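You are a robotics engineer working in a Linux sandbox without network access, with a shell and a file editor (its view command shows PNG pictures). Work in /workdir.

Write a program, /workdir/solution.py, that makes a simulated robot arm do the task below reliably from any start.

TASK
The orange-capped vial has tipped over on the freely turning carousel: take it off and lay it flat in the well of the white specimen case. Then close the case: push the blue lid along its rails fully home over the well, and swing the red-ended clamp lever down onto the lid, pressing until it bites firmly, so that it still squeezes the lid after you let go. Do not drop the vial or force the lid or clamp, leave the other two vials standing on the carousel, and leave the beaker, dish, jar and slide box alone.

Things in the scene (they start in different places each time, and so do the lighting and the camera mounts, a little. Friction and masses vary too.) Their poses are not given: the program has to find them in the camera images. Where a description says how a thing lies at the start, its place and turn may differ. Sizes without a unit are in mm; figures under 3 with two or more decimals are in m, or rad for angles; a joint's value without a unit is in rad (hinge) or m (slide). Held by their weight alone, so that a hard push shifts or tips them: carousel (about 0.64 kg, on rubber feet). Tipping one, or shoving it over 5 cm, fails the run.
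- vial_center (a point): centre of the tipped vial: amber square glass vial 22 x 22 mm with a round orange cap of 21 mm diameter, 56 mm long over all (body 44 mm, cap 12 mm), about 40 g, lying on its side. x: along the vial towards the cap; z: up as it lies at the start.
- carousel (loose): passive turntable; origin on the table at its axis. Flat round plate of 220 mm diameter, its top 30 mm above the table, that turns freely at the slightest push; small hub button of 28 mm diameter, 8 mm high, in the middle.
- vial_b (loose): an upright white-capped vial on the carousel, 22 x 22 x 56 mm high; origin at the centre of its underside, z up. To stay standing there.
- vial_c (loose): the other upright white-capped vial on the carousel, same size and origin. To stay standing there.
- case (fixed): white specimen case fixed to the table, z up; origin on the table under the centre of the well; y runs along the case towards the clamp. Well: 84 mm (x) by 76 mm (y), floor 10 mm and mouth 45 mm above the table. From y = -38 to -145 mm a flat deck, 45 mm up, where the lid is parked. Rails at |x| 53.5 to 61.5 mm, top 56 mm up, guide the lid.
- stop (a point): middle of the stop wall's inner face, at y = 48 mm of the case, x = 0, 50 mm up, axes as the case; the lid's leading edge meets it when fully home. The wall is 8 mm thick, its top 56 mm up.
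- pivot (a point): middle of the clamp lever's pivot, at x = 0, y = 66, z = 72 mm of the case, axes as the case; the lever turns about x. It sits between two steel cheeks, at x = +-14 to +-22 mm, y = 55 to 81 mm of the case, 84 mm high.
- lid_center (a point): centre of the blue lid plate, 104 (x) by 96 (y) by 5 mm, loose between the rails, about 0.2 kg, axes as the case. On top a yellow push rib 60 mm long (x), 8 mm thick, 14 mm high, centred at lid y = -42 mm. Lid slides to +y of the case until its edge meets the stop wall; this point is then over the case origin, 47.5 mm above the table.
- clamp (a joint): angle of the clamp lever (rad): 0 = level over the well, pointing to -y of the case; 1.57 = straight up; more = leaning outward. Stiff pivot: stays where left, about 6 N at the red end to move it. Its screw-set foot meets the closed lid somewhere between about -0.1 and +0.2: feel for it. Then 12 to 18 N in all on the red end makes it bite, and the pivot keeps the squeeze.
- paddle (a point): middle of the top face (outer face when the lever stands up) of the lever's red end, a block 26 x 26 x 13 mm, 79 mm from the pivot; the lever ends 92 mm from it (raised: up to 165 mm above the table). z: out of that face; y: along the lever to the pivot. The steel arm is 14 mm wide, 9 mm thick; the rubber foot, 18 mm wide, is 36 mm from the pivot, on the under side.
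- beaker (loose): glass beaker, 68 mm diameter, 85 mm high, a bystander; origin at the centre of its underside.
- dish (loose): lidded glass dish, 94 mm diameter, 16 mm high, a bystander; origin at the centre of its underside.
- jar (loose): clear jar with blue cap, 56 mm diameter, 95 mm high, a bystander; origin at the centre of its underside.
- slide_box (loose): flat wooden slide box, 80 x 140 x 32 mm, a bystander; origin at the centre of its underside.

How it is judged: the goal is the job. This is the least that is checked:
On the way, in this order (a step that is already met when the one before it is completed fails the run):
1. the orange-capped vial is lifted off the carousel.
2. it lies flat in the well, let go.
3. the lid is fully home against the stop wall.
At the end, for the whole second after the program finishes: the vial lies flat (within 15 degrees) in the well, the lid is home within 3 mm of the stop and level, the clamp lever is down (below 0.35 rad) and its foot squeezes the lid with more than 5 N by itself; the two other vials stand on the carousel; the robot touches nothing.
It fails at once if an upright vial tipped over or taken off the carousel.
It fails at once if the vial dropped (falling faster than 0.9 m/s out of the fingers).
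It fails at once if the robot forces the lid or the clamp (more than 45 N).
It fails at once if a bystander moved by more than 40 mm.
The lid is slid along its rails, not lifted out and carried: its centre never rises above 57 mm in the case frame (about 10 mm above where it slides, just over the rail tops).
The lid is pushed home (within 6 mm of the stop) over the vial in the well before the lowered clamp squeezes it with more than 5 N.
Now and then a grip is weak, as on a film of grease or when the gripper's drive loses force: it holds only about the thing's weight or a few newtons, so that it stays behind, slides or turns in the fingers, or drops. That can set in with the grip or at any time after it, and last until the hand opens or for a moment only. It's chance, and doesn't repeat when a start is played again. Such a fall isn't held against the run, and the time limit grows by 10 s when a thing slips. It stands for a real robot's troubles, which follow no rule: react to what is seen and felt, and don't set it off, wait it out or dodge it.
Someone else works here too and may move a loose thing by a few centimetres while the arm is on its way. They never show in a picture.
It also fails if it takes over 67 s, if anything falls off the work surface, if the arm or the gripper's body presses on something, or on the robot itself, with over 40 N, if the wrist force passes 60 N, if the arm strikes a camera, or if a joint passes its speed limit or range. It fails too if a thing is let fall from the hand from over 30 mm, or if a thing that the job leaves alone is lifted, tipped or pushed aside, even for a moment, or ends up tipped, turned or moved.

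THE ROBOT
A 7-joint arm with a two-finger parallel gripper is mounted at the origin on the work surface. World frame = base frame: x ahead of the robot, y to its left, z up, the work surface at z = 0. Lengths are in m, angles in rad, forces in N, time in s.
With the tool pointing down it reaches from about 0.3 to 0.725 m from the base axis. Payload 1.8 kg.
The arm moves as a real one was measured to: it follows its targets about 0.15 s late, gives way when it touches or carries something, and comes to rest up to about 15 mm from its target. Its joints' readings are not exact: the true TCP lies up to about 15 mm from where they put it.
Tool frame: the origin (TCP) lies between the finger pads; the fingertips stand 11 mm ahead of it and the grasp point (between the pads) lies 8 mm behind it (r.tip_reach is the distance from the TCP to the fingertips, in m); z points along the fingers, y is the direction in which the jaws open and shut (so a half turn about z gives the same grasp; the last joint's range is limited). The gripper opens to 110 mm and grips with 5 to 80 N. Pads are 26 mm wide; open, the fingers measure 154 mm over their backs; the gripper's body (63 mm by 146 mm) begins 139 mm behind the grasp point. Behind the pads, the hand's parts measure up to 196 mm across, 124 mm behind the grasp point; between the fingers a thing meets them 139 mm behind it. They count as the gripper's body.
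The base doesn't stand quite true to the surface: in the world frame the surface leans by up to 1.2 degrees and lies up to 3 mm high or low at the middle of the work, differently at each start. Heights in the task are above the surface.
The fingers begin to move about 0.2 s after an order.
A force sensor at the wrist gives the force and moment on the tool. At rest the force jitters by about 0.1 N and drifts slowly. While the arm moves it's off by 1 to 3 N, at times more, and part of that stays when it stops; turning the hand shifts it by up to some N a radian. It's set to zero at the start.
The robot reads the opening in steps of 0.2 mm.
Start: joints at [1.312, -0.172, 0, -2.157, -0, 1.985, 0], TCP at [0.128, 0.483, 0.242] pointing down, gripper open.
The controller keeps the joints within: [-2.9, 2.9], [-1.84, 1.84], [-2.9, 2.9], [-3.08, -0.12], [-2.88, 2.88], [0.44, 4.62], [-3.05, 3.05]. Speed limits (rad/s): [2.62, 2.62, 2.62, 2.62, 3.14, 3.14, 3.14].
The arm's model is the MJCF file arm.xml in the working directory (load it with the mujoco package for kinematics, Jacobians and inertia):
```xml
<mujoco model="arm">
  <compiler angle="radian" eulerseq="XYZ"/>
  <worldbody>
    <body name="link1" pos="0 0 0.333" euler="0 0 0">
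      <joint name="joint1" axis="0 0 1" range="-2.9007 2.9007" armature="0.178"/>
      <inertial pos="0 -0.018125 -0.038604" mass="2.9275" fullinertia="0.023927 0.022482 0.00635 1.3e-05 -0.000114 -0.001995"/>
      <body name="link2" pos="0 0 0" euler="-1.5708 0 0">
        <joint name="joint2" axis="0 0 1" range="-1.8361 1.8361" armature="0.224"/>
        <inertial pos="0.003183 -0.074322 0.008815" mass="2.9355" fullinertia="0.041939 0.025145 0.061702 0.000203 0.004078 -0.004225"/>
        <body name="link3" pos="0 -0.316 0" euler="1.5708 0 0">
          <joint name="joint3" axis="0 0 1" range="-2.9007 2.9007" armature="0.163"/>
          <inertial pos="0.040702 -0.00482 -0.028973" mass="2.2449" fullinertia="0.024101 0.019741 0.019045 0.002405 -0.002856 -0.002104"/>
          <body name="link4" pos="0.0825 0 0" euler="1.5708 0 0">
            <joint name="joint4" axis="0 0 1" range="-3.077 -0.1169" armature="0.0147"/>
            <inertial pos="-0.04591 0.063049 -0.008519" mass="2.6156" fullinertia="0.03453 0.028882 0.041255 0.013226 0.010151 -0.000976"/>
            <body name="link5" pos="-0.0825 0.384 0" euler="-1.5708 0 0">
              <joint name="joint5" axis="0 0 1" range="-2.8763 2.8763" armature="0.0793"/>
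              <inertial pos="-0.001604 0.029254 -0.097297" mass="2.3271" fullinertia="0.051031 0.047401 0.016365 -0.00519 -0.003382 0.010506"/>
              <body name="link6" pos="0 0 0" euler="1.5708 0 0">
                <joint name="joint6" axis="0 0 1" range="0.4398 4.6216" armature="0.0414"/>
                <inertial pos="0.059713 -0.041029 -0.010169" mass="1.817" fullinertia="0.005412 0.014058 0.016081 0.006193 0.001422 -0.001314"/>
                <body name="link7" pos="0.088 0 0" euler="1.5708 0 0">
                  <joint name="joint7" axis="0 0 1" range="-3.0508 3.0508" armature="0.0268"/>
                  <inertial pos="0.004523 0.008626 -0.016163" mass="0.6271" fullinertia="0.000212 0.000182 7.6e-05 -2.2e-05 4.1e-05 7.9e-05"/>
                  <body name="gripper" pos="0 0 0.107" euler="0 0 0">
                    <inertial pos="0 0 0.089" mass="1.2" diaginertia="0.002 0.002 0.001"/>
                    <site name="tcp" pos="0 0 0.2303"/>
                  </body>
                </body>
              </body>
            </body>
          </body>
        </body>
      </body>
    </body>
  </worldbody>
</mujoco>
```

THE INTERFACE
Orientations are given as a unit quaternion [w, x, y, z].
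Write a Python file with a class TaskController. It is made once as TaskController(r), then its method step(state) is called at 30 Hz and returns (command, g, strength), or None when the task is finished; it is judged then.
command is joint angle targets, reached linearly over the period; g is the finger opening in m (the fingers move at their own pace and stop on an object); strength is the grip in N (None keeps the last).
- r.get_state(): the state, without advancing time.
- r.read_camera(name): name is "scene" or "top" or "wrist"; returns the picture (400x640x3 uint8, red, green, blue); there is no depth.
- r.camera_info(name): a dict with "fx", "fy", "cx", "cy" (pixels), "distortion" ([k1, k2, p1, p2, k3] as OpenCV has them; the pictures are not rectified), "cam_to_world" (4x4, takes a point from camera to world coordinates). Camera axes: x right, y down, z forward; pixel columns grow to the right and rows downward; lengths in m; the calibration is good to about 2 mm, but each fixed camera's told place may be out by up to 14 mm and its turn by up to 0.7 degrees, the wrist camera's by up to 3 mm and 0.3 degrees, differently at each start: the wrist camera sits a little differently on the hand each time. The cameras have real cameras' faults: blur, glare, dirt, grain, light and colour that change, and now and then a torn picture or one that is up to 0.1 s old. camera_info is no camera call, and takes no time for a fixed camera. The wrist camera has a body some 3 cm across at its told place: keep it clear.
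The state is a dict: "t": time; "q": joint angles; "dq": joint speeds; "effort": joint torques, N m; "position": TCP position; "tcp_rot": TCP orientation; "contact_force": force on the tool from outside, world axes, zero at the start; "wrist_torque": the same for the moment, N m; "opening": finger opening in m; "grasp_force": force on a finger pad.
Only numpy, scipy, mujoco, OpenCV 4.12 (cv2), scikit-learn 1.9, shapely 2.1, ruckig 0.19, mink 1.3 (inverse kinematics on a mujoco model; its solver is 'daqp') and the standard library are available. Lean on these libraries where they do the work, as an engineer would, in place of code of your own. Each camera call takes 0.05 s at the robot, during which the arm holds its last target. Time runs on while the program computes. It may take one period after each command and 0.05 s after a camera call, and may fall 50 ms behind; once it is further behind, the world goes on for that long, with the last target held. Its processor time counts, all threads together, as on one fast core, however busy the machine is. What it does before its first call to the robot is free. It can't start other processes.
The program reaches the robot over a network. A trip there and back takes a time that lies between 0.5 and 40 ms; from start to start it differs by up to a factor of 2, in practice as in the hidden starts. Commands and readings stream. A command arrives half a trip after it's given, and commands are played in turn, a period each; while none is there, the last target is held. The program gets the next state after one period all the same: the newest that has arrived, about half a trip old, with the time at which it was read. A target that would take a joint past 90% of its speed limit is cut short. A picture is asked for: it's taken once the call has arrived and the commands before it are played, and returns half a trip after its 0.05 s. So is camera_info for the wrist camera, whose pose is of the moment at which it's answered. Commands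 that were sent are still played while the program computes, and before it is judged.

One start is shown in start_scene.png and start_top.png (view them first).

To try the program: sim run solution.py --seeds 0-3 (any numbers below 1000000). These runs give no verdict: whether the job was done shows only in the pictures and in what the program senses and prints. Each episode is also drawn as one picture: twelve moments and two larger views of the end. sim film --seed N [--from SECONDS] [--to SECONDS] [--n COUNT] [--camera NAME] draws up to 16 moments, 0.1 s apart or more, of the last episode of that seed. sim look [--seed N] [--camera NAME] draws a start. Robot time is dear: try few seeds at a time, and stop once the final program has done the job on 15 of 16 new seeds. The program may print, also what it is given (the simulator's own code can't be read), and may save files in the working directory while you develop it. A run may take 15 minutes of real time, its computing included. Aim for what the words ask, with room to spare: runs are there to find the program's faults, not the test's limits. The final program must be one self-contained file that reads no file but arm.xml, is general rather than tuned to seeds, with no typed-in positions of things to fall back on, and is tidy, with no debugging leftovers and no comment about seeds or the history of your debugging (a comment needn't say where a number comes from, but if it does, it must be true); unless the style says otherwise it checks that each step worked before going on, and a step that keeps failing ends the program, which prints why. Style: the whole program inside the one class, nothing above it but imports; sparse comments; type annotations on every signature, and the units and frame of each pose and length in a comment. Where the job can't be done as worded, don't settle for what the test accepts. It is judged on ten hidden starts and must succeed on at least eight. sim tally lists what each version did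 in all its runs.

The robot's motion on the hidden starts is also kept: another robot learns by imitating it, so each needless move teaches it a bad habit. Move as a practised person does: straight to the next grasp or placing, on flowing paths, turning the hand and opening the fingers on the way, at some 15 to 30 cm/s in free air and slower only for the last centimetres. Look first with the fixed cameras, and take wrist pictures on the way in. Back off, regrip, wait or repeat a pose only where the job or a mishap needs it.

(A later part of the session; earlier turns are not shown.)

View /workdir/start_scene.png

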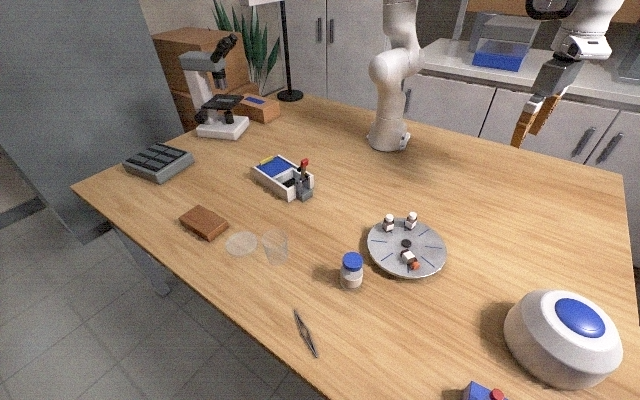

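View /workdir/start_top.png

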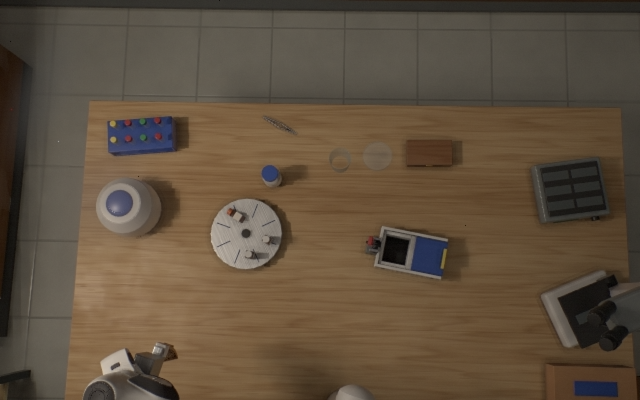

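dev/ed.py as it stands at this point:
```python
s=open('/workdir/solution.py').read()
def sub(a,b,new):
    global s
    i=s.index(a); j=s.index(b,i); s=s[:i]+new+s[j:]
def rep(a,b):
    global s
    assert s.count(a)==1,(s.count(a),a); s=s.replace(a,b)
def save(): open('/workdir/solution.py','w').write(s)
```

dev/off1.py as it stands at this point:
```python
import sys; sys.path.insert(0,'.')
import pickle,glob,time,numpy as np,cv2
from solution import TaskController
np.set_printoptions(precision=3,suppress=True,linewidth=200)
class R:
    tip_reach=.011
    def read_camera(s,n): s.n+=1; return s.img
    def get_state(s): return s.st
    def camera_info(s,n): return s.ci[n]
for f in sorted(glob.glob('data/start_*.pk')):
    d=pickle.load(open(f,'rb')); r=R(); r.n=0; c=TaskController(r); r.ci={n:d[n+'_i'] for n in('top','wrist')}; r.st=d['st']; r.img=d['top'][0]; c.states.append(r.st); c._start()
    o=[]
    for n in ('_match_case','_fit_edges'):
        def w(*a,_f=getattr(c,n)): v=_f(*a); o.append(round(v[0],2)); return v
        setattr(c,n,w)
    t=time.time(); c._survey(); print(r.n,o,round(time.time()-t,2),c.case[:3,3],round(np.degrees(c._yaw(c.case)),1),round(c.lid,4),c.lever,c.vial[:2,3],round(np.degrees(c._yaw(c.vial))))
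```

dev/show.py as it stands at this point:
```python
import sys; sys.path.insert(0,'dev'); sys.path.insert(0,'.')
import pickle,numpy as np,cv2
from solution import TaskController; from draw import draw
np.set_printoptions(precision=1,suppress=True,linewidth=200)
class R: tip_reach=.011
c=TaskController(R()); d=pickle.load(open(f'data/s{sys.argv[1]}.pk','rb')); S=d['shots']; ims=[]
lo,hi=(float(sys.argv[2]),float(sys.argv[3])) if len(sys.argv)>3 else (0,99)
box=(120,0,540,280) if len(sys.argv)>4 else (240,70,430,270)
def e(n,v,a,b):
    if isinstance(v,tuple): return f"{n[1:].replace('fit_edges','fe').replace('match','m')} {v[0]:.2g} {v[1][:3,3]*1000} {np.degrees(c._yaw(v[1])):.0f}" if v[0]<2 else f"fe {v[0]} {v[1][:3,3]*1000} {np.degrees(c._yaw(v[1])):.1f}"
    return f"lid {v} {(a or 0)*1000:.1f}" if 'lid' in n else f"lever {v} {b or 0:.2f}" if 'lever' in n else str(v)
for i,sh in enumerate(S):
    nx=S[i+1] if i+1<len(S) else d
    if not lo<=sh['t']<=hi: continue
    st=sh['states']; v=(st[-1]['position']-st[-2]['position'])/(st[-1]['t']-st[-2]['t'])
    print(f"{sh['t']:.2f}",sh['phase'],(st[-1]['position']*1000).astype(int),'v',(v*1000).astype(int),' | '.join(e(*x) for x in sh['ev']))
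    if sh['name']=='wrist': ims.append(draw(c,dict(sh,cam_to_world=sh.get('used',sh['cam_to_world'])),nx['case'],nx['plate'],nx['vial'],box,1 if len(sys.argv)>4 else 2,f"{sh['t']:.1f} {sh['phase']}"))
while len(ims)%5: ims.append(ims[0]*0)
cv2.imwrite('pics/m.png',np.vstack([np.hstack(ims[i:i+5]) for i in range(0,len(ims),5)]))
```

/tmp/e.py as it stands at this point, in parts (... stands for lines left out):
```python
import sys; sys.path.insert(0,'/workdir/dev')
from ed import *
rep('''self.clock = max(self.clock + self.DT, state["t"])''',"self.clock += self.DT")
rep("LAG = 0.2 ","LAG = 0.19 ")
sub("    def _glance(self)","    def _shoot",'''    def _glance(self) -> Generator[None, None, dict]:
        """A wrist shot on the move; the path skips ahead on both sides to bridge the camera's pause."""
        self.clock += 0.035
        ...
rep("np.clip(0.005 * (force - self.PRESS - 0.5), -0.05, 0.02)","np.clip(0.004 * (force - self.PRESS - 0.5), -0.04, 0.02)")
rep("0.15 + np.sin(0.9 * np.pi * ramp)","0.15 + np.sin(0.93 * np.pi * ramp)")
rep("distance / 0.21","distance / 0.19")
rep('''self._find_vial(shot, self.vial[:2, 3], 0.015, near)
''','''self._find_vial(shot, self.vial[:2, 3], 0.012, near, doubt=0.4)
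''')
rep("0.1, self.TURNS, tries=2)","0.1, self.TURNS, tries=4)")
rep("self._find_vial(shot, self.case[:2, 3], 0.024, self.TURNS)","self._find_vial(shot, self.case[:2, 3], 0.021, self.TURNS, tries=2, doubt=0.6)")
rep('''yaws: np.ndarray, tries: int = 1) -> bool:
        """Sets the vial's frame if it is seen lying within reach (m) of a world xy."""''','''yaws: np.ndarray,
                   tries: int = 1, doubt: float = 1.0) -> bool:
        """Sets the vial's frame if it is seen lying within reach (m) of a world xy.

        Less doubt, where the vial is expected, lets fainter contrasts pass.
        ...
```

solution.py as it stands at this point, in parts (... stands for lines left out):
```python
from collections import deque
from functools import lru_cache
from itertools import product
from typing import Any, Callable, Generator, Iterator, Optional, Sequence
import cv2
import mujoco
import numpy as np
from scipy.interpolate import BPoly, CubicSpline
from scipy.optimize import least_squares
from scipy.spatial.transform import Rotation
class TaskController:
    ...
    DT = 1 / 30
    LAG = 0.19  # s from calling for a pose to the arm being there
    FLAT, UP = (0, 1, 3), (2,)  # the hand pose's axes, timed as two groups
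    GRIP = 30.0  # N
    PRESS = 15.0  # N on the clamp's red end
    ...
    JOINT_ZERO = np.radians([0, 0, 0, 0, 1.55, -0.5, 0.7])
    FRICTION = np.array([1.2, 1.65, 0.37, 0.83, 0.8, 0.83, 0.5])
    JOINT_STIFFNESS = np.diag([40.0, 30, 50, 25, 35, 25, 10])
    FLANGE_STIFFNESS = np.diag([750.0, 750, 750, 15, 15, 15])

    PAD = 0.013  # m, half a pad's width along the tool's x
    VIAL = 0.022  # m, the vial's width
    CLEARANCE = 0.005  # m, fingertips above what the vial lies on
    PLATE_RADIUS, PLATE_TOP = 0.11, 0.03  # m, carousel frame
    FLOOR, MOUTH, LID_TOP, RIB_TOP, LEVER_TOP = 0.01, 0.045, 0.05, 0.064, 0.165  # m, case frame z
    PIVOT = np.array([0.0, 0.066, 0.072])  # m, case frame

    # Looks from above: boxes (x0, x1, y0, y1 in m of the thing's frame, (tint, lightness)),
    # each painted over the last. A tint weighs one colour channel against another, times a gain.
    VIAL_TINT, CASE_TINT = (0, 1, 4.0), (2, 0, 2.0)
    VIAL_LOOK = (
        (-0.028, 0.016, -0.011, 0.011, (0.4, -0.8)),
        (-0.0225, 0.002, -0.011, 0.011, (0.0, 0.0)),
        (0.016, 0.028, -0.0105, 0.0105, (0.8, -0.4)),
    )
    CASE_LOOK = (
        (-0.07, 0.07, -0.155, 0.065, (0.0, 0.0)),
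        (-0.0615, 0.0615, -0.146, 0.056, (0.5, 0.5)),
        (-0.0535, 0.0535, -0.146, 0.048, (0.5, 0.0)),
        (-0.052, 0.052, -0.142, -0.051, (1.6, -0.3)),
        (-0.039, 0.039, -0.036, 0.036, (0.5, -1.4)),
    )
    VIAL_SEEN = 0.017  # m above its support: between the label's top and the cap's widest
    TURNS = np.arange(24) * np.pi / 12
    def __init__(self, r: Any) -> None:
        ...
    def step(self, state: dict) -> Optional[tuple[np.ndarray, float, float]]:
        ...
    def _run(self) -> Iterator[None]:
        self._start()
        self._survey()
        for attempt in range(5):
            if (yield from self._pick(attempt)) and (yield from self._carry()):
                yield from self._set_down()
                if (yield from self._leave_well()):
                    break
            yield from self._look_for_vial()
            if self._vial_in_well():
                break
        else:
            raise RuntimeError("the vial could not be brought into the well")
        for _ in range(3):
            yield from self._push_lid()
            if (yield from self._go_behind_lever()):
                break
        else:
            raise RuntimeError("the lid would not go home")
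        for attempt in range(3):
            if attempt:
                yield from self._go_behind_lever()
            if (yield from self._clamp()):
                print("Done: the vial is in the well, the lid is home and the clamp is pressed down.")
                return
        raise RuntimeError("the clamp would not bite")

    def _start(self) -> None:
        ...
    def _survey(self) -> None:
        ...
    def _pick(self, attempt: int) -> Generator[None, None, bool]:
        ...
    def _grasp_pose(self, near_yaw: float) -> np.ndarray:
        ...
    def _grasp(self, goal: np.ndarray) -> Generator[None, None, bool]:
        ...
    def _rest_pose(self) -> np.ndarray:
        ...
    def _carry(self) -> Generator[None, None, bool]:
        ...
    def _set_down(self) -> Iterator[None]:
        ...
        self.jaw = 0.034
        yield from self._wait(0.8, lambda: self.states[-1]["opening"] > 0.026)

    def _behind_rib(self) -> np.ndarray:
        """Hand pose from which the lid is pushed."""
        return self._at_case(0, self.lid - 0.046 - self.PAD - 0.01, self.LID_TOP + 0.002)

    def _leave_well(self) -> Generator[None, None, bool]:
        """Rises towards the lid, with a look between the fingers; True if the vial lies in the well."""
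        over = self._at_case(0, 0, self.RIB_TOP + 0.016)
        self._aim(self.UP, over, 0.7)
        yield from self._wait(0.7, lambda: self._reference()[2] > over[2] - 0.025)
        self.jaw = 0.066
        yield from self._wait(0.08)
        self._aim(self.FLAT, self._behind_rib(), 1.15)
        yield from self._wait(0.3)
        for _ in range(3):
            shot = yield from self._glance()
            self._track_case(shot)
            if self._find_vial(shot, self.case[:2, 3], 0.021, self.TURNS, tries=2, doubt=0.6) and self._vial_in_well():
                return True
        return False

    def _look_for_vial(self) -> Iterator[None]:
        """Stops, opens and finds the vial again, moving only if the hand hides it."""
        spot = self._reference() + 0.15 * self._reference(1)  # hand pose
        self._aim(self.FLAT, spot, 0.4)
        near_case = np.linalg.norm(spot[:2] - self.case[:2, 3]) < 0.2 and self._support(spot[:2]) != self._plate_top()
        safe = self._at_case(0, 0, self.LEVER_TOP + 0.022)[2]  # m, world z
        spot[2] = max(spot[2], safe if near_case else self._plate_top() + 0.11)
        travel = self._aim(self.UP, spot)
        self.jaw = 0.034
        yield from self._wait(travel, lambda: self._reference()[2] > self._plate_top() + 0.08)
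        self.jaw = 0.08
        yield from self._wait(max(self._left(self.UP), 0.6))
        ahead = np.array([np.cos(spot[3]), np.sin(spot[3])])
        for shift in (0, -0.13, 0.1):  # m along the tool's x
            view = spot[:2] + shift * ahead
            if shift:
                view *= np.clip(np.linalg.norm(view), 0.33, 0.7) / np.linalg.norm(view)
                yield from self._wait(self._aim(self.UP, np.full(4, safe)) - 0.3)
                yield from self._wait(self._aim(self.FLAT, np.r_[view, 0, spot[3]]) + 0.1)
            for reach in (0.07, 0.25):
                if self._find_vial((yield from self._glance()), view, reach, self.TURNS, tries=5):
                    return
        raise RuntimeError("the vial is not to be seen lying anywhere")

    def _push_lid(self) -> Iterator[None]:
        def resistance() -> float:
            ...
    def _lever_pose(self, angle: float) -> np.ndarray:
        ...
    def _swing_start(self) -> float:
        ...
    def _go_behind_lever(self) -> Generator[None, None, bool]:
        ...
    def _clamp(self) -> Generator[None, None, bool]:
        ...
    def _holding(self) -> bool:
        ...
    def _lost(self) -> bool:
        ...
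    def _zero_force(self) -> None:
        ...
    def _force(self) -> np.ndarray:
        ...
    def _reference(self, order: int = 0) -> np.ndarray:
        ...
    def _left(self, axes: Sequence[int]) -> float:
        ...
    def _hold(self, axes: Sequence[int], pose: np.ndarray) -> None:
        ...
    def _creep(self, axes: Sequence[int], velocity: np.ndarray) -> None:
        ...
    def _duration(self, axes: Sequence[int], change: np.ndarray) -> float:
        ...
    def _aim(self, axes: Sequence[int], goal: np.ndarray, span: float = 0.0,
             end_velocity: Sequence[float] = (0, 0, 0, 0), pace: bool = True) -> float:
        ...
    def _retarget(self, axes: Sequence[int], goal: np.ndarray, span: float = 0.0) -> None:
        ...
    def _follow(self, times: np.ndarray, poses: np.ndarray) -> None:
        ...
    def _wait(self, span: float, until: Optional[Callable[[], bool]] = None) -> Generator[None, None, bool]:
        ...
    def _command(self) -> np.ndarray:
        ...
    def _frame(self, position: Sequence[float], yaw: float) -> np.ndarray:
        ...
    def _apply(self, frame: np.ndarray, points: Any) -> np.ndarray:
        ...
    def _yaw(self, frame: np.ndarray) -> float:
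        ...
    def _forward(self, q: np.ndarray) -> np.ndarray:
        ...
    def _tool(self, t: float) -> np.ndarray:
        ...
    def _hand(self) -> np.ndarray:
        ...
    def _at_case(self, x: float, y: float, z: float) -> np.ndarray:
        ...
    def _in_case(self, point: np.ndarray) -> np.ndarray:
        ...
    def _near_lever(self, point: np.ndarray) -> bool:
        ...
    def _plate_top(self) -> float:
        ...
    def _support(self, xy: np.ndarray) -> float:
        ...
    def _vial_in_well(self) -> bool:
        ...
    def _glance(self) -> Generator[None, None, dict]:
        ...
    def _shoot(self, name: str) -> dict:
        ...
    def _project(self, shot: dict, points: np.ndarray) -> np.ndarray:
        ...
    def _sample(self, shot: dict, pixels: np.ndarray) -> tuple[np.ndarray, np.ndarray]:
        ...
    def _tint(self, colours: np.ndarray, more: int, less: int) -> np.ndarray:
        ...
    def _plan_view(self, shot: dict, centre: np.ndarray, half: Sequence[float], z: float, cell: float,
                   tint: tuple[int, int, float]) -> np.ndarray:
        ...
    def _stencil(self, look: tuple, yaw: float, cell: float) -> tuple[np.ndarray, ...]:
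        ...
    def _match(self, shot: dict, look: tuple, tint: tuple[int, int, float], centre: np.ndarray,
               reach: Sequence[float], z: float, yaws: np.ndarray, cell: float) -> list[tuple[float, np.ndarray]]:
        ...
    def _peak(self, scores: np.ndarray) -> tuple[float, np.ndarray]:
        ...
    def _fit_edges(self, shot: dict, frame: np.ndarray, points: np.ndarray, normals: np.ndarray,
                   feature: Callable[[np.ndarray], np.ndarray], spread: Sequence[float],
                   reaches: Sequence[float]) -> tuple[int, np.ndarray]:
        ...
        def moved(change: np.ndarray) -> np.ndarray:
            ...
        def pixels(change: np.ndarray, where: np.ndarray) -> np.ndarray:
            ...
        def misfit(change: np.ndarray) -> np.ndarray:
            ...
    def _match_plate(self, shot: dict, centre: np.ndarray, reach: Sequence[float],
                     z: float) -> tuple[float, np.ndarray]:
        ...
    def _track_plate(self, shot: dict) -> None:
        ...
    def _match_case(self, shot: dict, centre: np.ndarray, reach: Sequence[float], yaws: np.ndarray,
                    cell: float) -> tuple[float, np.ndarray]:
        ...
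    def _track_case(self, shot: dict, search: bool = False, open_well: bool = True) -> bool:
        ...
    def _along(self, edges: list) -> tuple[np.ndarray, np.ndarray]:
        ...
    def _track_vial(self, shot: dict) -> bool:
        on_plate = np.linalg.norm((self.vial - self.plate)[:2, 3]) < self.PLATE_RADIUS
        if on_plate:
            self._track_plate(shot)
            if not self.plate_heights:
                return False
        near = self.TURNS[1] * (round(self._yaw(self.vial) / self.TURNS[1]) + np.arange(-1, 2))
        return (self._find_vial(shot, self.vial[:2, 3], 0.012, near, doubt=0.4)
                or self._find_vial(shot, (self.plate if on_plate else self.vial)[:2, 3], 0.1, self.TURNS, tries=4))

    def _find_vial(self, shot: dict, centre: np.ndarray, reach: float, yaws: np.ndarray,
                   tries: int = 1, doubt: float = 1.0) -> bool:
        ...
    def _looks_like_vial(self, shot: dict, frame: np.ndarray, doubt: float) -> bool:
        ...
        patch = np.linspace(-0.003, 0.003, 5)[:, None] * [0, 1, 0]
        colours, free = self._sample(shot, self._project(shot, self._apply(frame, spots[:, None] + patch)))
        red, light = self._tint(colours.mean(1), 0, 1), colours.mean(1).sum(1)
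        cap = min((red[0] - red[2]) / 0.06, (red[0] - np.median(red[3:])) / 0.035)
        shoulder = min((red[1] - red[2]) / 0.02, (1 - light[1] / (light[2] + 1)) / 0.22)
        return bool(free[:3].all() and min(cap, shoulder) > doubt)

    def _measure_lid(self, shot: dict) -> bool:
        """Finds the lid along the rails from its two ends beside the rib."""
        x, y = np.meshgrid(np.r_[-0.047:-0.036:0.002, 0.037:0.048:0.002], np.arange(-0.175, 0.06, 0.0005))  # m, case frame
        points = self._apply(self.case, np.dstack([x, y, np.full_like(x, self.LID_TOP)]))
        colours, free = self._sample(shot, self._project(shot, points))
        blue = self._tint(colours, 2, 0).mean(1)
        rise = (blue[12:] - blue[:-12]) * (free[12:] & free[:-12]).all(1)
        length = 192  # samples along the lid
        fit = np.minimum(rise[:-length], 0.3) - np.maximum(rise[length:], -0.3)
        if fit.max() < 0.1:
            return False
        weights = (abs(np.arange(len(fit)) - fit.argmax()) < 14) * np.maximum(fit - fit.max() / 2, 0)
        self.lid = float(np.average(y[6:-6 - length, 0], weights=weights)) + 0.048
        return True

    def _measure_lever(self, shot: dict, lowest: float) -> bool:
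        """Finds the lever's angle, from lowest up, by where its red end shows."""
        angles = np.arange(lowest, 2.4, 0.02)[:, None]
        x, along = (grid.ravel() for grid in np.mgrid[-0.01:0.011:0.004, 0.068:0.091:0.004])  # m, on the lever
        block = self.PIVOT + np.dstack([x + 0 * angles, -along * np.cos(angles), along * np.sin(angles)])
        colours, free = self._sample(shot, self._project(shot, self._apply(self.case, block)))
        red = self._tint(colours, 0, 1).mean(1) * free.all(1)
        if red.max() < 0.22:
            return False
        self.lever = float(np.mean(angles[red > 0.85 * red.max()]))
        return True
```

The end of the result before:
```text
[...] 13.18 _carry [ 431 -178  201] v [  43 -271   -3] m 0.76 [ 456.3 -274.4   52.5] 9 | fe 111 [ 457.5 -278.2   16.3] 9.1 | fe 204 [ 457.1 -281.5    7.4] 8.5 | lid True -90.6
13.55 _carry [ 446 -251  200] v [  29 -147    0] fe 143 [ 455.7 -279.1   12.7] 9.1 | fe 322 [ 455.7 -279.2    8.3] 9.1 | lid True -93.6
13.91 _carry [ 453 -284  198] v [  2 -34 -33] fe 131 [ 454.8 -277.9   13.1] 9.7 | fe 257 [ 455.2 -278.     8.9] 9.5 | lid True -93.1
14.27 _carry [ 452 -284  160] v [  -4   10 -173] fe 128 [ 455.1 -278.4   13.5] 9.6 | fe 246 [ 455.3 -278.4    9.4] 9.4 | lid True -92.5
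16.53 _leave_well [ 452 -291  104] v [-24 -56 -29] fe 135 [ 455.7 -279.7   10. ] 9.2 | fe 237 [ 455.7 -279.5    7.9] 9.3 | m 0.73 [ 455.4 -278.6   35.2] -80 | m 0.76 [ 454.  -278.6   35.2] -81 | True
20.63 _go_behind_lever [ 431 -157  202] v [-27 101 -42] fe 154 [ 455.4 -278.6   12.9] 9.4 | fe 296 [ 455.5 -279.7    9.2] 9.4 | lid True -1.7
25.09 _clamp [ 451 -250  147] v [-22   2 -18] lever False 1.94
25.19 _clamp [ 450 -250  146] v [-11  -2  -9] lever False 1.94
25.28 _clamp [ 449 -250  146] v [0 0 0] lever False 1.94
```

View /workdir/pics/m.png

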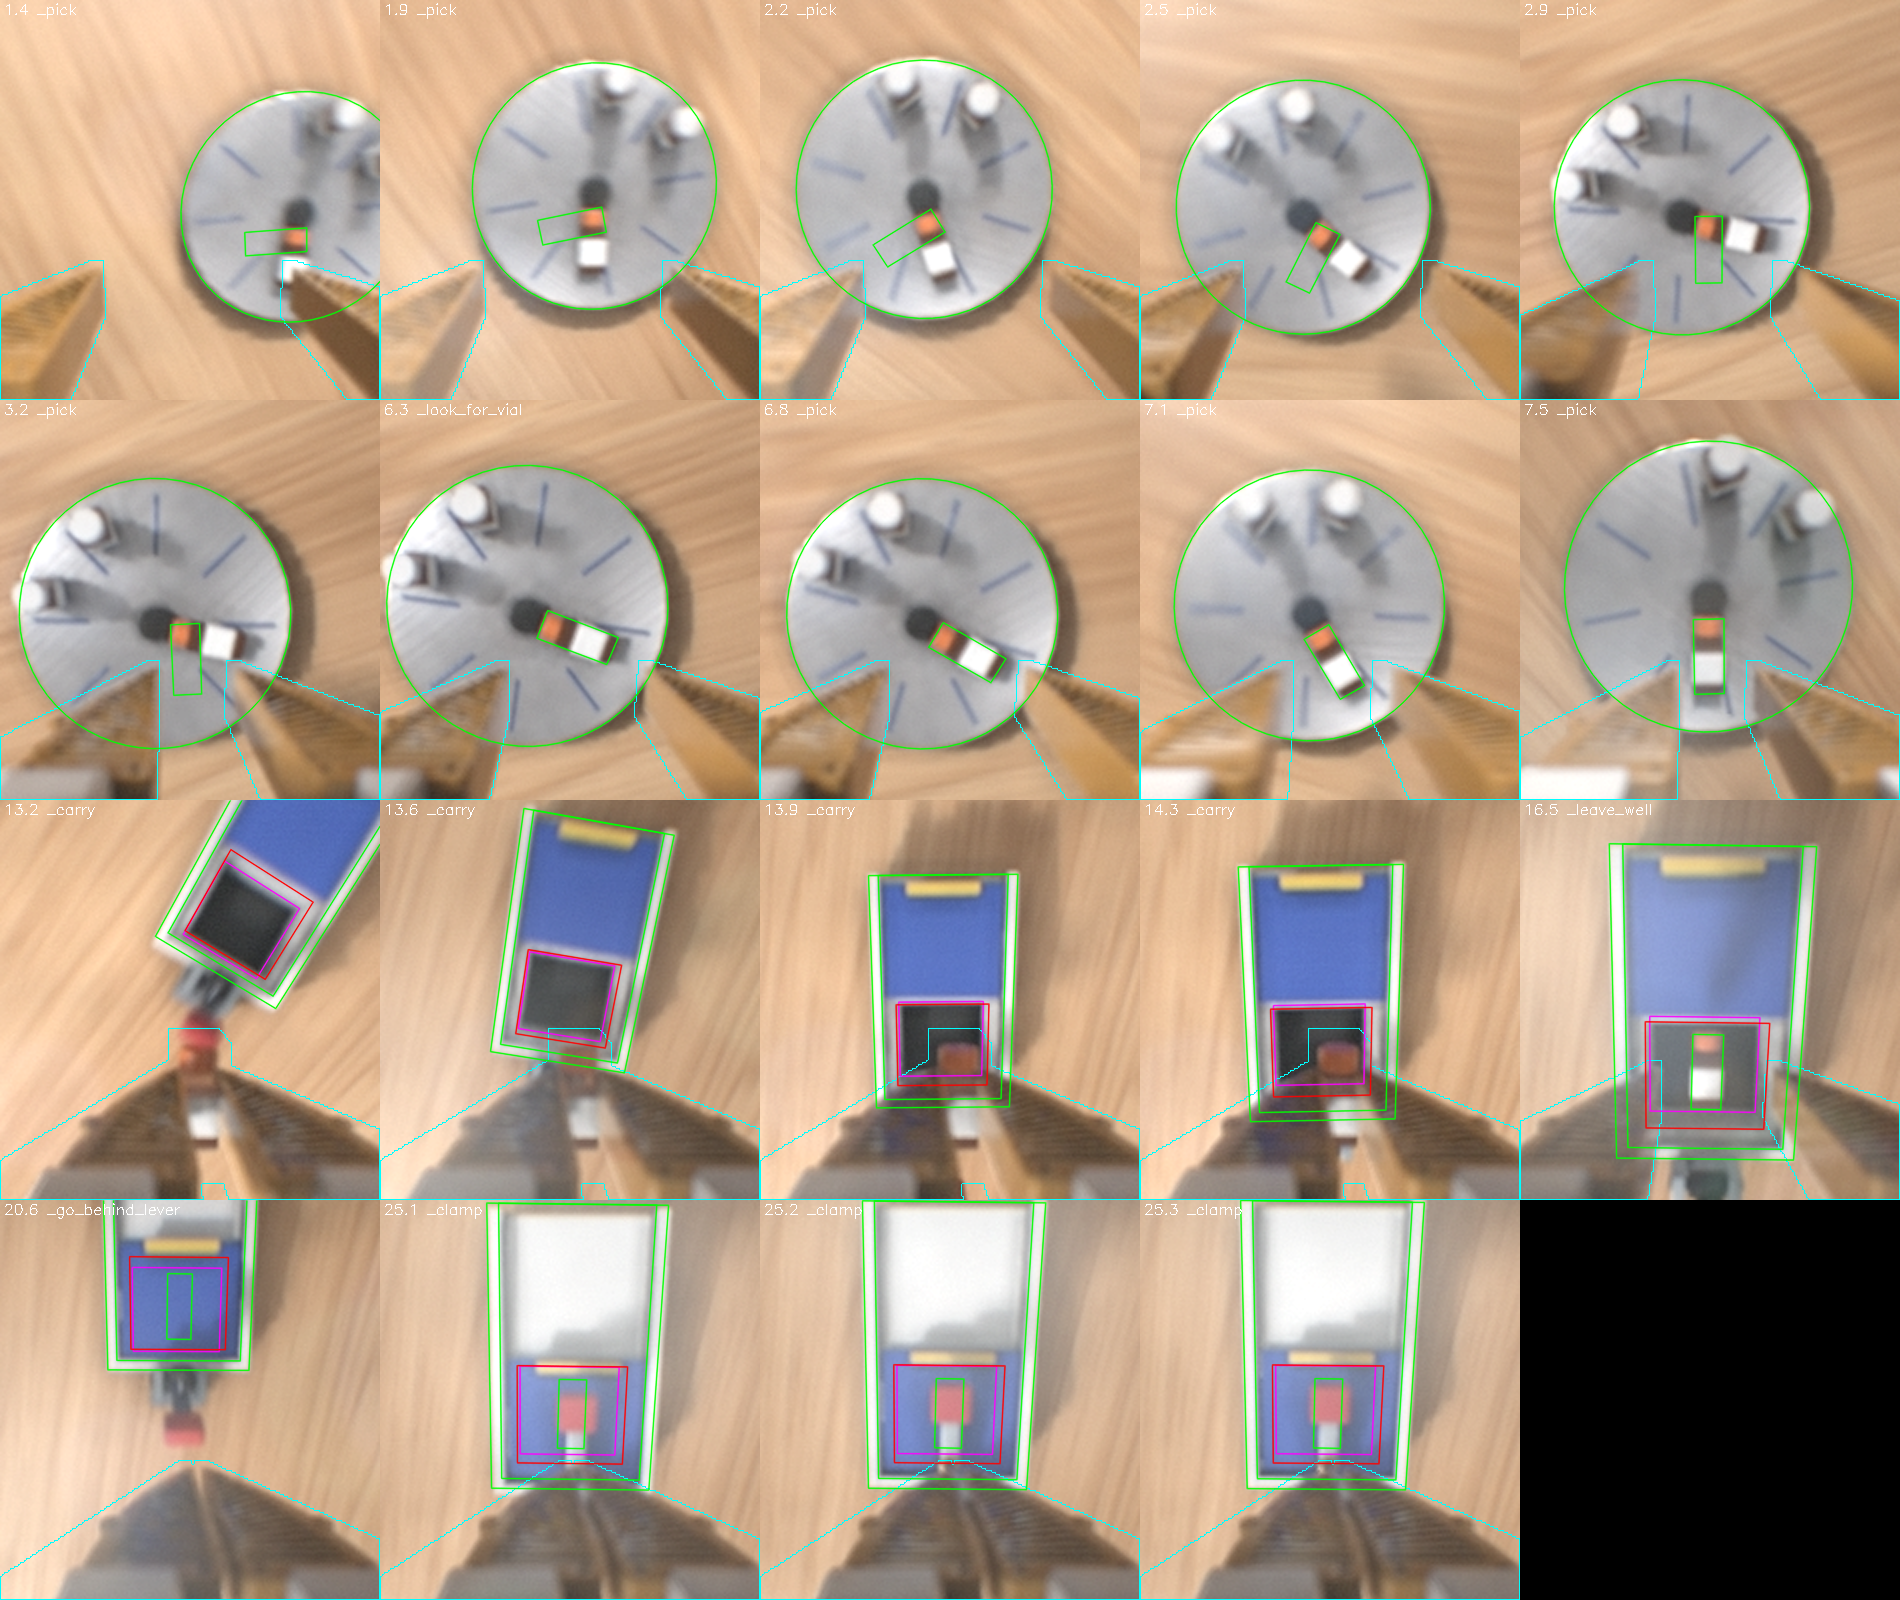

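```bash
cd /workdir; cat > dev/gates.py <<'E'
import sys; sys.path.insert(0,'.')
import pickle,glob,numpy as np,cv2
from solution import TaskController
np.set_printoptions(precision=2,suppress=True,linewidth=220)
class R: tip_reach=.011
c=TaskController(R()); rows=[]
def feats(sh,F):
    spots=np.array([(0.021,0,0),(0.009,0,0),(-0.01,0,0),(-.024,0,0),(-.0265,0,0),(-.029,0,0),(0.022,0.017,0),(0.022,-0.017,0),(0.035,0,0),(.005,0,0)]); patch=np.linspace(-.004,.004,5)[:,None]*[0,1,0]
    col,fr=c._sample(sh,c._project(sh,c._apply(F,spots[:,None]+patch))); red,l=c._tint(col.mean(1),0,1),np.log(col.mean(1).sum(1)+30)
    return fr[:3].all()+fr[3:5].all(),red[0]-red[2],red[0]-np.median(red[6:9]),red[1]-red[2],l[2]-l[1],l[2]-l[3:6].min(),l[2]-l[9],l[0]-l[1], fr[:5].all()
for f in sorted(glob.glob('data/s[0-9]*.pk')):
    d=pickle.load(open(f,'rb')); S=d['shots']; n=int(f[6:-3])
    if n<2: continue
    V=[s for s in S if s['phase'] in('_carry','_place')][0]['vial']
    for i,sh in enumerate(S):
        if sh['phase'] not in('_pick','_leave_well','_carry'): continue
        nx=S[i+1]; sh=dict(sh,image=sh['image'].astype(np.float32),cam_to_world=sh.get('used',sh['cam_to_world'])); c.plate=nx['plate']; c.case=nx['case']
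        well=sh['phase']=='_leave_well'; T=d['vial'] if well else V
        cen,reach=(c.case[:2,3],.021) if well else (sh['states'][-1]['position'][:2],.2) if sh['phase']=='_carry' else (c.plate[:2,3],.1); z=T[2,3]+.006
        for s,ro in c._match(sh,c.VIAL_LOOK,c.VIAL_TINT,cen,(reach,reach),z,c.TURNS,.003)[:12]:
            s,F=c._match(sh,c.VIAL_LOOK,c.VIAL_TINT,ro[:2,3],(.0056,.0056),z,.1*(round(c._yaw(ro)/.1)+np.arange(-2,3)),.0014)[0]
            dy=abs((c._yaw(F)-c._yaw(T)+np.pi)%(2*np.pi)-np.pi); dp=np.linalg.norm((F-T)[:2,3])
            lab=1 if dy<.1 and dp<.008 and sh['phase']!='_carry' else 0 if dy>.45 or dp>.02 or sh['phase']=='_carry' else -1
            rows.append((n,sh['t'],well,lab,s,*feats(sh,F)[1:]))
A=np.array(rows); np.save('data/g.npy',A); A=A[(A[:,-1]>0)&(A[:,4]>.35)]
print('cols score cap around shred shdark base sh5 cap-sh')
for nm,B in(('true',A[(A[:,3]==1)&(A[:,2]==0)]),('well',A[(A[:,3]==1)&(A[:,2]==1)])): print(nm,len(B));print(np.percentile(B[:,4:-1],(0,3,20,50),0))
B=A[A[:,3]==0]; print(len(B)); m=np.min(B[:,[5,6,8,9]]/[.06,.035,.25,.2],1); print(np.c_[B,m][np.argsort(-m)[:20]])
B=A[A[:,3]==1]; m=np.min(B[:,[5,6,8,9]]/[.06,.035,.25,.2],1); print(np.c_[B,m][np.argsort(m)[:10]])
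E
python dev/gates.py
```

```text
cols score cap around shred shdark base sh5 cap-sh
true 107
[[0.52 0.11 0.11 0.02 0.33 0.28 0.29 0.13]
 [0.55 0.11 0.11 0.03 0.44 0.43 0.43 0.16]
 [0.69 0.2  0.2  0.1  0.82 0.66 0.61 0.45]
 [0.75 0.22 0.22 0.14 1.01 0.8  0.77 0.6 ]]
well 16
[[0.53 0.15 0.13 0.04 0.59 0.66 0.57 0.1 ]
 [0.53 0.15 0.13 0.04 0.59 0.66 0.57 0.1 ]
 [0.56 0.15 0.16 0.08 0.62 0.69 0.58 0.11]
 [0.68 0.21 0.18 0.15 0.76 0.8  0.69 0.25]]
639
[[ 4.    3.17  0.    0.    0.56  0.21  0.2   0.16  0.96  0.63  0.6   0.33  1.    3.16]
 [ 4.    2.86  0.    0.    0.6   0.24  0.23  0.15  0.91  0.63  0.7   0.45  1.    3.13]
 [ 4.    2.53  0.    0.    0.62  0.25  0.23  0.15  0.81  0.54  0.63  0.49  1.    2.72]
 [10.    2.14  0.    0.    0.61  0.25  0.22  0.09  0.62  0.53  0.45  0.28  1.    2.48]
 [10.    2.14  0.    0.    0.62  0.25  0.22  0.11  0.57  0.57  0.43  0.26  1.    2.29]
 [10.    2.14  0.    0.    0.62  0.25  0.22  0.12  0.57  0.58  0.43  0.26  1.    2.28]
 [ 7.    3.14  0.    0.    0.5   0.2   0.17  0.07  0.51  0.49  0.36  0.36  1.    2.03]
 [ 7.    3.14  0.    0.    0.5   0.2   0.16  0.07  0.51  0.55  0.37  0.37  1.    2.02]
 [ 5.    2.27  0.    0.    0.62  0.27  0.23  0.04  0.5   0.54  0.36  0.25  1.    2.01]
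 [ 5.    2.57  0.    0.    0.57  0.27  0.22  0.02  0.49  0.81  0.32  0.1   1.    1.95]
 [ 5.    2.27  0.    0.    0.63  0.27  0.23  0.04  0.49  0.59  0.32  0.25  1.    1.95]
 [ 5.    2.27  0.    0.    0.63  0.27  0.23  0.03  0.48  0.58  0.32  0.24  1.    1.94]
 [ 5.    2.57  0.    0.    0.6   0.27  0.23  0.01  0.47  0.73  0.23  0.03  1.    1.88]
 [ 5.    1.98  0.    0.    0.62  0.26  0.22  0.08  0.46  0.41  0.36  0.22  1.    1.85]
 [ 5.    2.57  0.    0.    0.6   0.27  0.23  0.01  0.46  0.71  0.22  0.08  1.    1.84]
 [12.    2.51  0.    0.    0.53  0.22  0.22  0.12  0.46  0.46  0.3   0.09  1.    1.84]
 [ 5.    2.57  0.    0.    0.6   0.27  0.22  0.01  0.46  0.73  0.21  0.08  1.    1.83]
 [ 5.    1.98  0.    0.    0.62  0.26  0.23  0.08  0.46  0.41  0.35  0.23  1.    1.82]
 [ 7.    3.14  0.    0.    0.5   0.21  0.17  0.04  0.49  0.36  0.29  0.32  1.    1.82]
 [12.    2.51  0.    0.    0.53  0.22  0.22  0.14  0.45  0.47  0.3   0.07  1.    1.82]]
[[6.   2.02 0.   1.   0.54 0.14 0.15 0.02 0.33 0.28 0.29 0.14 1.   1.32]
 [6.   2.19 0.   1.   0.52 0.11 0.11 0.02 0.41 0.43 0.38 0.13 1.   1.65]
 [6.   3.08 0.   1.   0.55 0.11 0.11 0.03 0.43 0.49 0.43 0.15 1.   1.73]
 [6.   3.08 0.   1.   0.55 0.11 0.11 0.03 0.43 0.49 0.43 0.15 1.   1.74]
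 [6.   3.39 0.   1.   0.57 0.11 0.11 0.03 0.47 0.5  0.43 0.21 1.   1.79]
 [6.   3.39 0.   1.   0.57 0.11 0.11 0.03 0.46 0.5  0.43 0.21 1.   1.79]
 [6.   1.41 0.   1.   0.63 0.2  0.18 0.14 0.82 0.42 0.54 0.35 1.   2.1 ]
 [6.   1.41 0.   1.   0.63 0.2  0.18 0.14 0.8  0.42 0.6  0.33 1.   2.11]
 [6.   2.75 0.   1.   0.63 0.14 0.14 0.04 0.53 0.54 0.5  0.27 1.   2.14]
 [6.   2.75 0.   1.   0.63 0.14 0.14 0.04 0.53 0.54 0.5  0.27 1.   2.14]]
```

```bash
cd /workdir; sed -i 's/dy>.45 or dp>.02/dy>1.0 or dp>.035/' dev/gates.py; python dev/gates.py | sed -n 12,32p
```

```text
621
[[10.    2.14  0.    0.    0.61  0.25  0.22  0.09  0.62  0.53  0.45  0.28  1.    2.48]
 [10.    2.14  0.    0.    0.62  0.25  0.22  0.11  0.57  0.57  0.43  0.26  1.    2.29]
 [10.    2.14  0.    0.    0.62  0.25  0.22  0.12  0.57  0.58  0.43  0.26  1.    2.28]
 [ 7.    3.14  0.    0.    0.5   0.2   0.17  0.07  0.51  0.49  0.36  0.36  1.    2.03]
 [ 7.    3.14  0.    0.    0.5   0.2   0.16  0.07  0.51  0.55  0.37  0.37  1.    2.02]
 [ 5.    2.27  0.    0.    0.62  0.27  0.23  0.04  0.5   0.54  0.36  0.25  1.    2.01]
 [ 5.    2.57  0.    0.    0.57  0.27  0.22  0.02  0.49  0.81  0.32  0.1   1.    1.95]
 [ 5.    2.27  0.    0.    0.63  0.27  0.23  0.04  0.49  0.59  0.32  0.25  1.    1.95]
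 [ 5.    2.27  0.    0.    0.63  0.27  0.23  0.03  0.48  0.58  0.32  0.24  1.    1.94]
 [ 5.    2.57  0.    0.    0.6   0.27  0.23  0.01  0.47  0.73  0.23  0.03  1.    1.88]
 [ 5.    1.98  0.    0.    0.62  0.26  0.22  0.08  0.46  0.41  0.36  0.22  1.    1.85]
 [ 5.    2.57  0.    0.    0.6   0.27  0.23  0.01  0.46  0.71  0.22  0.08  1.    1.84]
 [12.    2.51  0.    0.    0.53  0.22  0.22  0.12  0.46  0.46  0.3   0.09  1.    1.84]
 [ 5.    2.57  0.    0.    0.6   0.27  0.22  0.01  0.46  0.73  0.21  0.08  1.    1.83]
 [ 5.    1.98  0.    0.    0.62  0.26  0.23  0.08  0.46  0.41  0.35  0.23  1.    1.82]
 [ 7.    3.14  0.    0.    0.5   0.21  0.17  0.04  0.49  0.36  0.29  0.32  1.    1.82]
 [12.    2.51  0.    0.    0.53  0.22  0.22  0.14  0.45  0.47  0.3   0.07  1.    1.82]
 [ 5.    1.98  0.    0.    0.62  0.26  0.23  0.09  0.46  0.35  0.38  0.25  1.    1.77]
 [ 4.    2.53  0.    0.    0.57  0.24  0.21  0.03  0.44  0.67  0.33 -0.02  1.    1.75]
 [ 4.    2.53  0.    0.    0.57  0.24  0.22  0.02  0.43  0.67  0.33  0.01  1.    1.72]]
```

```bash
cd /workdir; cat > /tmp/e.py <<'E'
import sys; sys.path.insert(0,'/workdir/dev')
from ed import *
sub("        near = self.TURNS[1] *","    def _measure_lid",'''        return (self._find_vial(shot, self.vial[:2, 3], 0.045)
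                or self._find_vial(shot, (self.plate if on_plate else self.vial)[:2, 3], 0.1, tries=3))

    def _find_vial(self, shot: dict, centre: np.ndarray, reach: float, tries: int = 1) -> bool:
        """Sets the vial's frame if it is seen lying within reach (m) of a world xy."""
        eye, caps = shot["cam_to_world"][:3, 3], []
        for _, rough in self._match(shot, self.VIAL_LOOK, self.VIAL_TINT, centre, (reach, reach),
                                    self._support(centre) + self.VIAL_SEEN, self.TURNS, 0.003):
            cap = self._apply(rough, [0.022, 0, 0])
            if len(caps) == tries or any(np.linalg.norm(cap - other) < 0.02 for other in caps):
                continue  # shadows can mimic a body: only the best heading through each cap counts
            caps.append(cap)
            z = self._support(rough[:2, 3]) + self.VIAL_SEEN
            spot = eye + (rough[:3, 3] - eye) * (z - eye[2]) / (rough[2, 3] - eye[2])
            score, frame = self._match(shot, self.VIAL_LOOK, self.VIAL_TINT, spot[:2], (0.0056, 0.0056), z,
                                       0.1 * (round(self._yaw(rough) / 0.1) + np.arange(-2, 3)), 0.0014)[0]
            if score > 0.42 and self._looks_like_vial(shot, frame):
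                frame[2, 3] += self.VIAL / 2 - self.VIAL_SEEN
                self.vial = frame
                return True
        return False

    def _looks_like_vial(self, shot: dict, frame: np.ndarray) -> bool:
        """An orange cap that stands out, a dark shoulder and a light label, in a row."""
        # Cap, shoulder, label, and three spots around the cap: m, vial frame.
        spots = np.array([(0.021, 0), (0.008, 0), (-0.01, 0), (0.022, 0.017), (0.022, -0.017), (0.035, 0)])
        patches = np.c_[spots, np.zeros(6)][:, None] + np.linspace(-0.003, 0.003, 5)[:, None] * [0, 1, 0]
        colours, free = self._sample(shot, self._project(shot, self._apply(frame, patches)))
        red, light = self._tint(colours.mean(1), 0, 1), colours.mean(1).sum(1)
        orange = red[0] > red[2] + 0.06 and red[0] > np.median(red[3:]) + 0.035
        return bool(free[:3].all() and orange and light[1] < 0.8 * light[2])

''')
rep("self._find_vial(shot, self.case[:2, 3], 0.021, self.TURNS, tries=2, doubt=0.6)","self._find_vial(shot, self.case[:2, 3], 0.021, tries=2)")
rep("view, reach, self.TURNS, tries=5","view, reach, tries=6")
rep('''        red = self._tint(colours, 0, 1).mean(1) * free.all(1)
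        if red.max() < 0.22:
''','''        red = self._tint(colours, 0, 1).mean(1)
        red = (red - np.percentile(red, 30)) * free.all(1)
        if red.max() < 0.13:
''')
rep("red > 0.85 * red.max()","red > 0.8 * red.max()")
rep("CLEARANCE = 0.005","CLEARANCE = 0.0045")
rep('''over[2] - 0.025)
        self.jaw = 0.066
        yield from self._wait(0.08)
        self._aim(self.FLAT, self._behind_rib(), 1.15)
        yield from self._wait(0.3)
''','''over[2] - 0.04)
        self.jaw = 0.066
        self._aim(self.FLAT, self._behind_rib(), 1.25)
        yield from self._wait(0.38)
''')
save()
E
python /tmp/e.py; python dev/off1.py | awk '{print $1,$(NF-3)}' | tr '\n' ';'; cat > dev/neg.py <<'E'
import sys; sys.path.insert(0,'.')
import pickle,glob,numpy as np,cv2,time
from solution import TaskController
class R: tip_reach=.011
c=TaskController(R()); cnt={}
for f in sorted(glob.glob('data/s[0-9]*.pk')):
    d=pickle.load(open(f,'rb')); S=d['shots']; n=int(f[6:-3])
    if n<2: continue
    V=[s for s in S if s['phase'] in('_carry','_place')][0]['vial']
    for i,sh in enumerate(S[:-1]):
        nx=S[i+1]; sh=dict(sh,image=sh['image'].astype(np.float32),cam_to_world=sh.get('used',sh['cam_to_world'])); c.plate=nx['plate']; c.case=nx['case']; ph=sh['phase']
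        if sh['name']=='top': continue
        T=V if ph=='_pick' else d['vial'] if ph=='_leave_well' else None
        if ph in('_place','_look_for_vial'): continue
        ok=c._find_vial(sh,sh['states'][-1]['position'][:2],.25,tries=6)
        r='miss' if not ok else 'FALSE' if T is None or np.linalg.norm((c.vial-T)[:2,3])>.012 else 'hit'
        cnt[ph,r]=cnt.get((ph,r),0)+1
        if r=='FALSE' or (r=='miss' and T is not None): print(n,round(sh['t'],1),ph,r,c._in_case(c.vial[:3,3]).round(3) if ok else '')
print(cnt)
E
python dev/neg.py
```

```text
1 1.9700000000000006;1 1.7800000000000005;1 1.6200000000000003;1 1.7500000000000007;1 [0.563;1 1.9300000000000006;1 1.8800000000000006;1 1.4600000000000002;1 1.47;1 1.9400000000000008;1 [0.479;1 1.5100000000000002;1 1.8300000000000007;1 [0.634;1 [0.457;1 1.8400000000000005;10 7.7 _carry FALSE [-0.012  0.061  0.016]
10 15.1 _go_behind_lever FALSE [0.014 0.097 0.016]
11 15.8 _go_behind_lever FALSE [0.011 0.09  0.008]
12 8.0 _carry FALSE [-0.037  0.025  0.061]
12 15.3 _go_behind_lever FALSE [-0.013  0.101  0.008]
2 1.5 _pick miss 
4 13.5 _go_behind_lever FALSE [0.009 0.088 0.008]
5 12.9 _go_behind_lever FALSE [0.008 0.097 0.015]
5 13.0 _go_behind_lever FALSE [-0.03   0.101  0.016]
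6 6.0 _carry FALSE [0.006 0.082 0.009]
6 13.3 _go_behind_lever FALSE [-0.024  0.096  0.01 ]
7 5.2 _carry FALSE [-0.03   0.048  0.061]
7 12.3 _go_behind_lever FALSE [0.011 0.084 0.013]
8 2.0 _pick FALSE [-0.     0.338  0.038]
8 5.5 _carry FALSE [-0.033  0.049  0.061]
8 12.6 _go_behind_lever FALSE [-0.024  0.065  0.009]
9 1.4 _pick miss 
9 13.2 _carry FALSE [0.002 0.092 0.005]
9 20.6 _go_behind_lever FALSE [-0.03   0.108  0.004]
9 25.1 _clamp FALSE [-0.005  0.019  0.021]
9 25.2 _clamp FALSE [-0.003  0.012  0.021]
{('_pick', 'hit'): 51, ('_carry', 'FALSE'): 6, ('_carry', 'miss'): 22, ('_leave_well', 'hit'): 8, ('_go_behind_lever', 'FALSE'): 10, ('_pick', 'miss'): 2, ('_go_behind_lever', 'miss'): 3, ('_clamp', 'miss'): 2, ('_pick', 'FALSE'): 1, ('_clamp', 'FALSE'): 2}
```

```bash
cd /workdir; cat > /tmp/p.py <<'E'
s=open('dev/neg.py').read()
s=s.replace("        cnt[ph,r]","""        if ok:
            F=c.vial.copy(); F[2,3]+=.006; col,_=c._sample(sh,c._project(sh,c._apply(F,np.array([[(x,y,0) for y in np.linspace(-.003,.003,5)] for x in(.021,-.01)])))); m=col.mean(1); a=c._tint(m,1,2); b=c._tint(m,0,1); H.setdefault(r,[]).append((a[0]-a[1],(a[0]-a[1])/(b[0]-b[1])))
        cnt[ph,r]""").replace("cnt={}","cnt={};H={}").replace("        if r=='FALSE' or","        if 0 and r=='FALSE' and")+"\nfor k in H: print(k,np.sort(np.array(H[k]),0).T.round(2))"
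exec(s)
E
python /tmp/p.py; python dev/show.py 8 0 4
```

View /workdir/pics/m.png

```text
{('_pick', 'hit'): 51, ('_carry', 'FALSE'): 6, ('_carry', 'miss'): 22, ('_leave_well', 'hit'): 8, ('_go_behind_lever', 'FALSE'): 10, ('_pick', 'miss'): 2, ('_go_behind_lever', 'miss'): 3, ('_clamp', 'miss'): 2, ('_pick', 'FALSE'): 1, ('_clamp', 'FALSE'): 2}
hit [[0.02 0.03 0.03 0.04 0.05 0.06 0.06 0.08 0.08 0.09 0.09 0.1  0.11 0.11
  0.11 0.12 0.12 0.12 0.12 0.12 0.13 0.13 0.13 0.14 0.14 0.14 0.14 0.14
  0.14 0.14 0.15 0.15 0.15 0.15 0.15 0.15 0.15 0.15 0.15 0.15 0.16 0.16
  0.16 0.16 0.16 0.16 0.16 0.16 0.16 0.17 0.17 0.17 0.17 0.17 0.17 0.17
  0.17 0.17 0.18]
 [0.23 0.25 0.27 0.3  0.35 0.37 0.4  0.4  0.42 0.43 0.46 0.46 0.5  0.53
  0.57 0.57 0.6  0.61 0.61 0.61 0.62 0.63 0.63 0.63 0.64 0.65 0.65 0.66
  0.66 0.66 0.66 0.67 0.68 0.68 0.68 0.69 0.69 0.69 0.69 0.69 0.69 0.7
  0.7  0.7  0.71 0.72 0.72 0.73 0.73 0.73 0.74 0.74 0.74 0.74 0.75 0.75
  0.76 0.77 0.81]]
FALSE [[-0.17 -0.15 -0.11 -0.1  -0.08 -0.05 -0.04 -0.04 -0.02 -0.01 -0.   -0.
  -0.   -0.    0.01  0.01  0.02  0.03  0.13]
 [-0.58 -0.56 -0.48 -0.33 -0.32 -0.27 -0.16 -0.11 -0.08 -0.04 -0.01 -0.01
  -0.01 -0.    0.03  0.03  0.06  0.13  0.68]]
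0.06  [127 482 241] v [0 0 0] m_plate 0.94 [460. 252.  30.] 0 | m 0.71 [487. 195.  47.] 145 | m 0.79 [ 551.3 -152.5   50. ] 12 | fe 191 [ 552.5 -151.8    0.8] 9.6 | fe 339 [ 552.3 -150.8    6.1] 9.5 | lid True -104.3 | lever True 1.46
1.68 _pick [403 256 188] v [ 233 -188  -63] m_plate 0.91 [460. 260.  30.] 0 | fe 61 [459.3 261.   36.2] 0.0 | m 0.68 [486.3 204.   53.2] 144 | m 0.7 [486.3 204.   53.2] 143 | True
2.01 _pick [461 214 170] v [148 -99 -51] m_plate 0.77 [475.3 253.   36.2] 0 | fe 66 [473.6 251.2  31. ] 0.0 | m 0.72 [494.6 191.2  50.6] 135 | m 0.71 [494.6 191.2  50.6] 139 | True
2.42 _pick [494 197 159] v [ 75 -23 125] m_plate 0.52 [461.6 259.2  33.6] 0 | fe 49 [461.1 260.9  33. ] 0.0 | m 0.66 [485.1 203.9  50. ] 142 | m 0.68 [485.1 202.5  50. ] 142 | True
2.75 _pick [495 191 173] v [ -93   22 -126] m_plate 0.49 [461.1 260.9  33. ] 0 | fe 48 [461.9 260.6  33.3] 0.0 | m 0.65 [485.9 202.2  50.2] 141 | m 0.66 [485.9 203.6  50.2] 143 | True
3.07 _pick [486 199  99] v [  21    7 -265] m_plate 0.47 [461.9 260.6  33.2] 0 | fe 43 [460.9 261.   34.7] 0.0 | m 0.67 [485.9 203.6  50.2] 135 | m 0.69 [485.9 203.6  50.2] 142 | True
```

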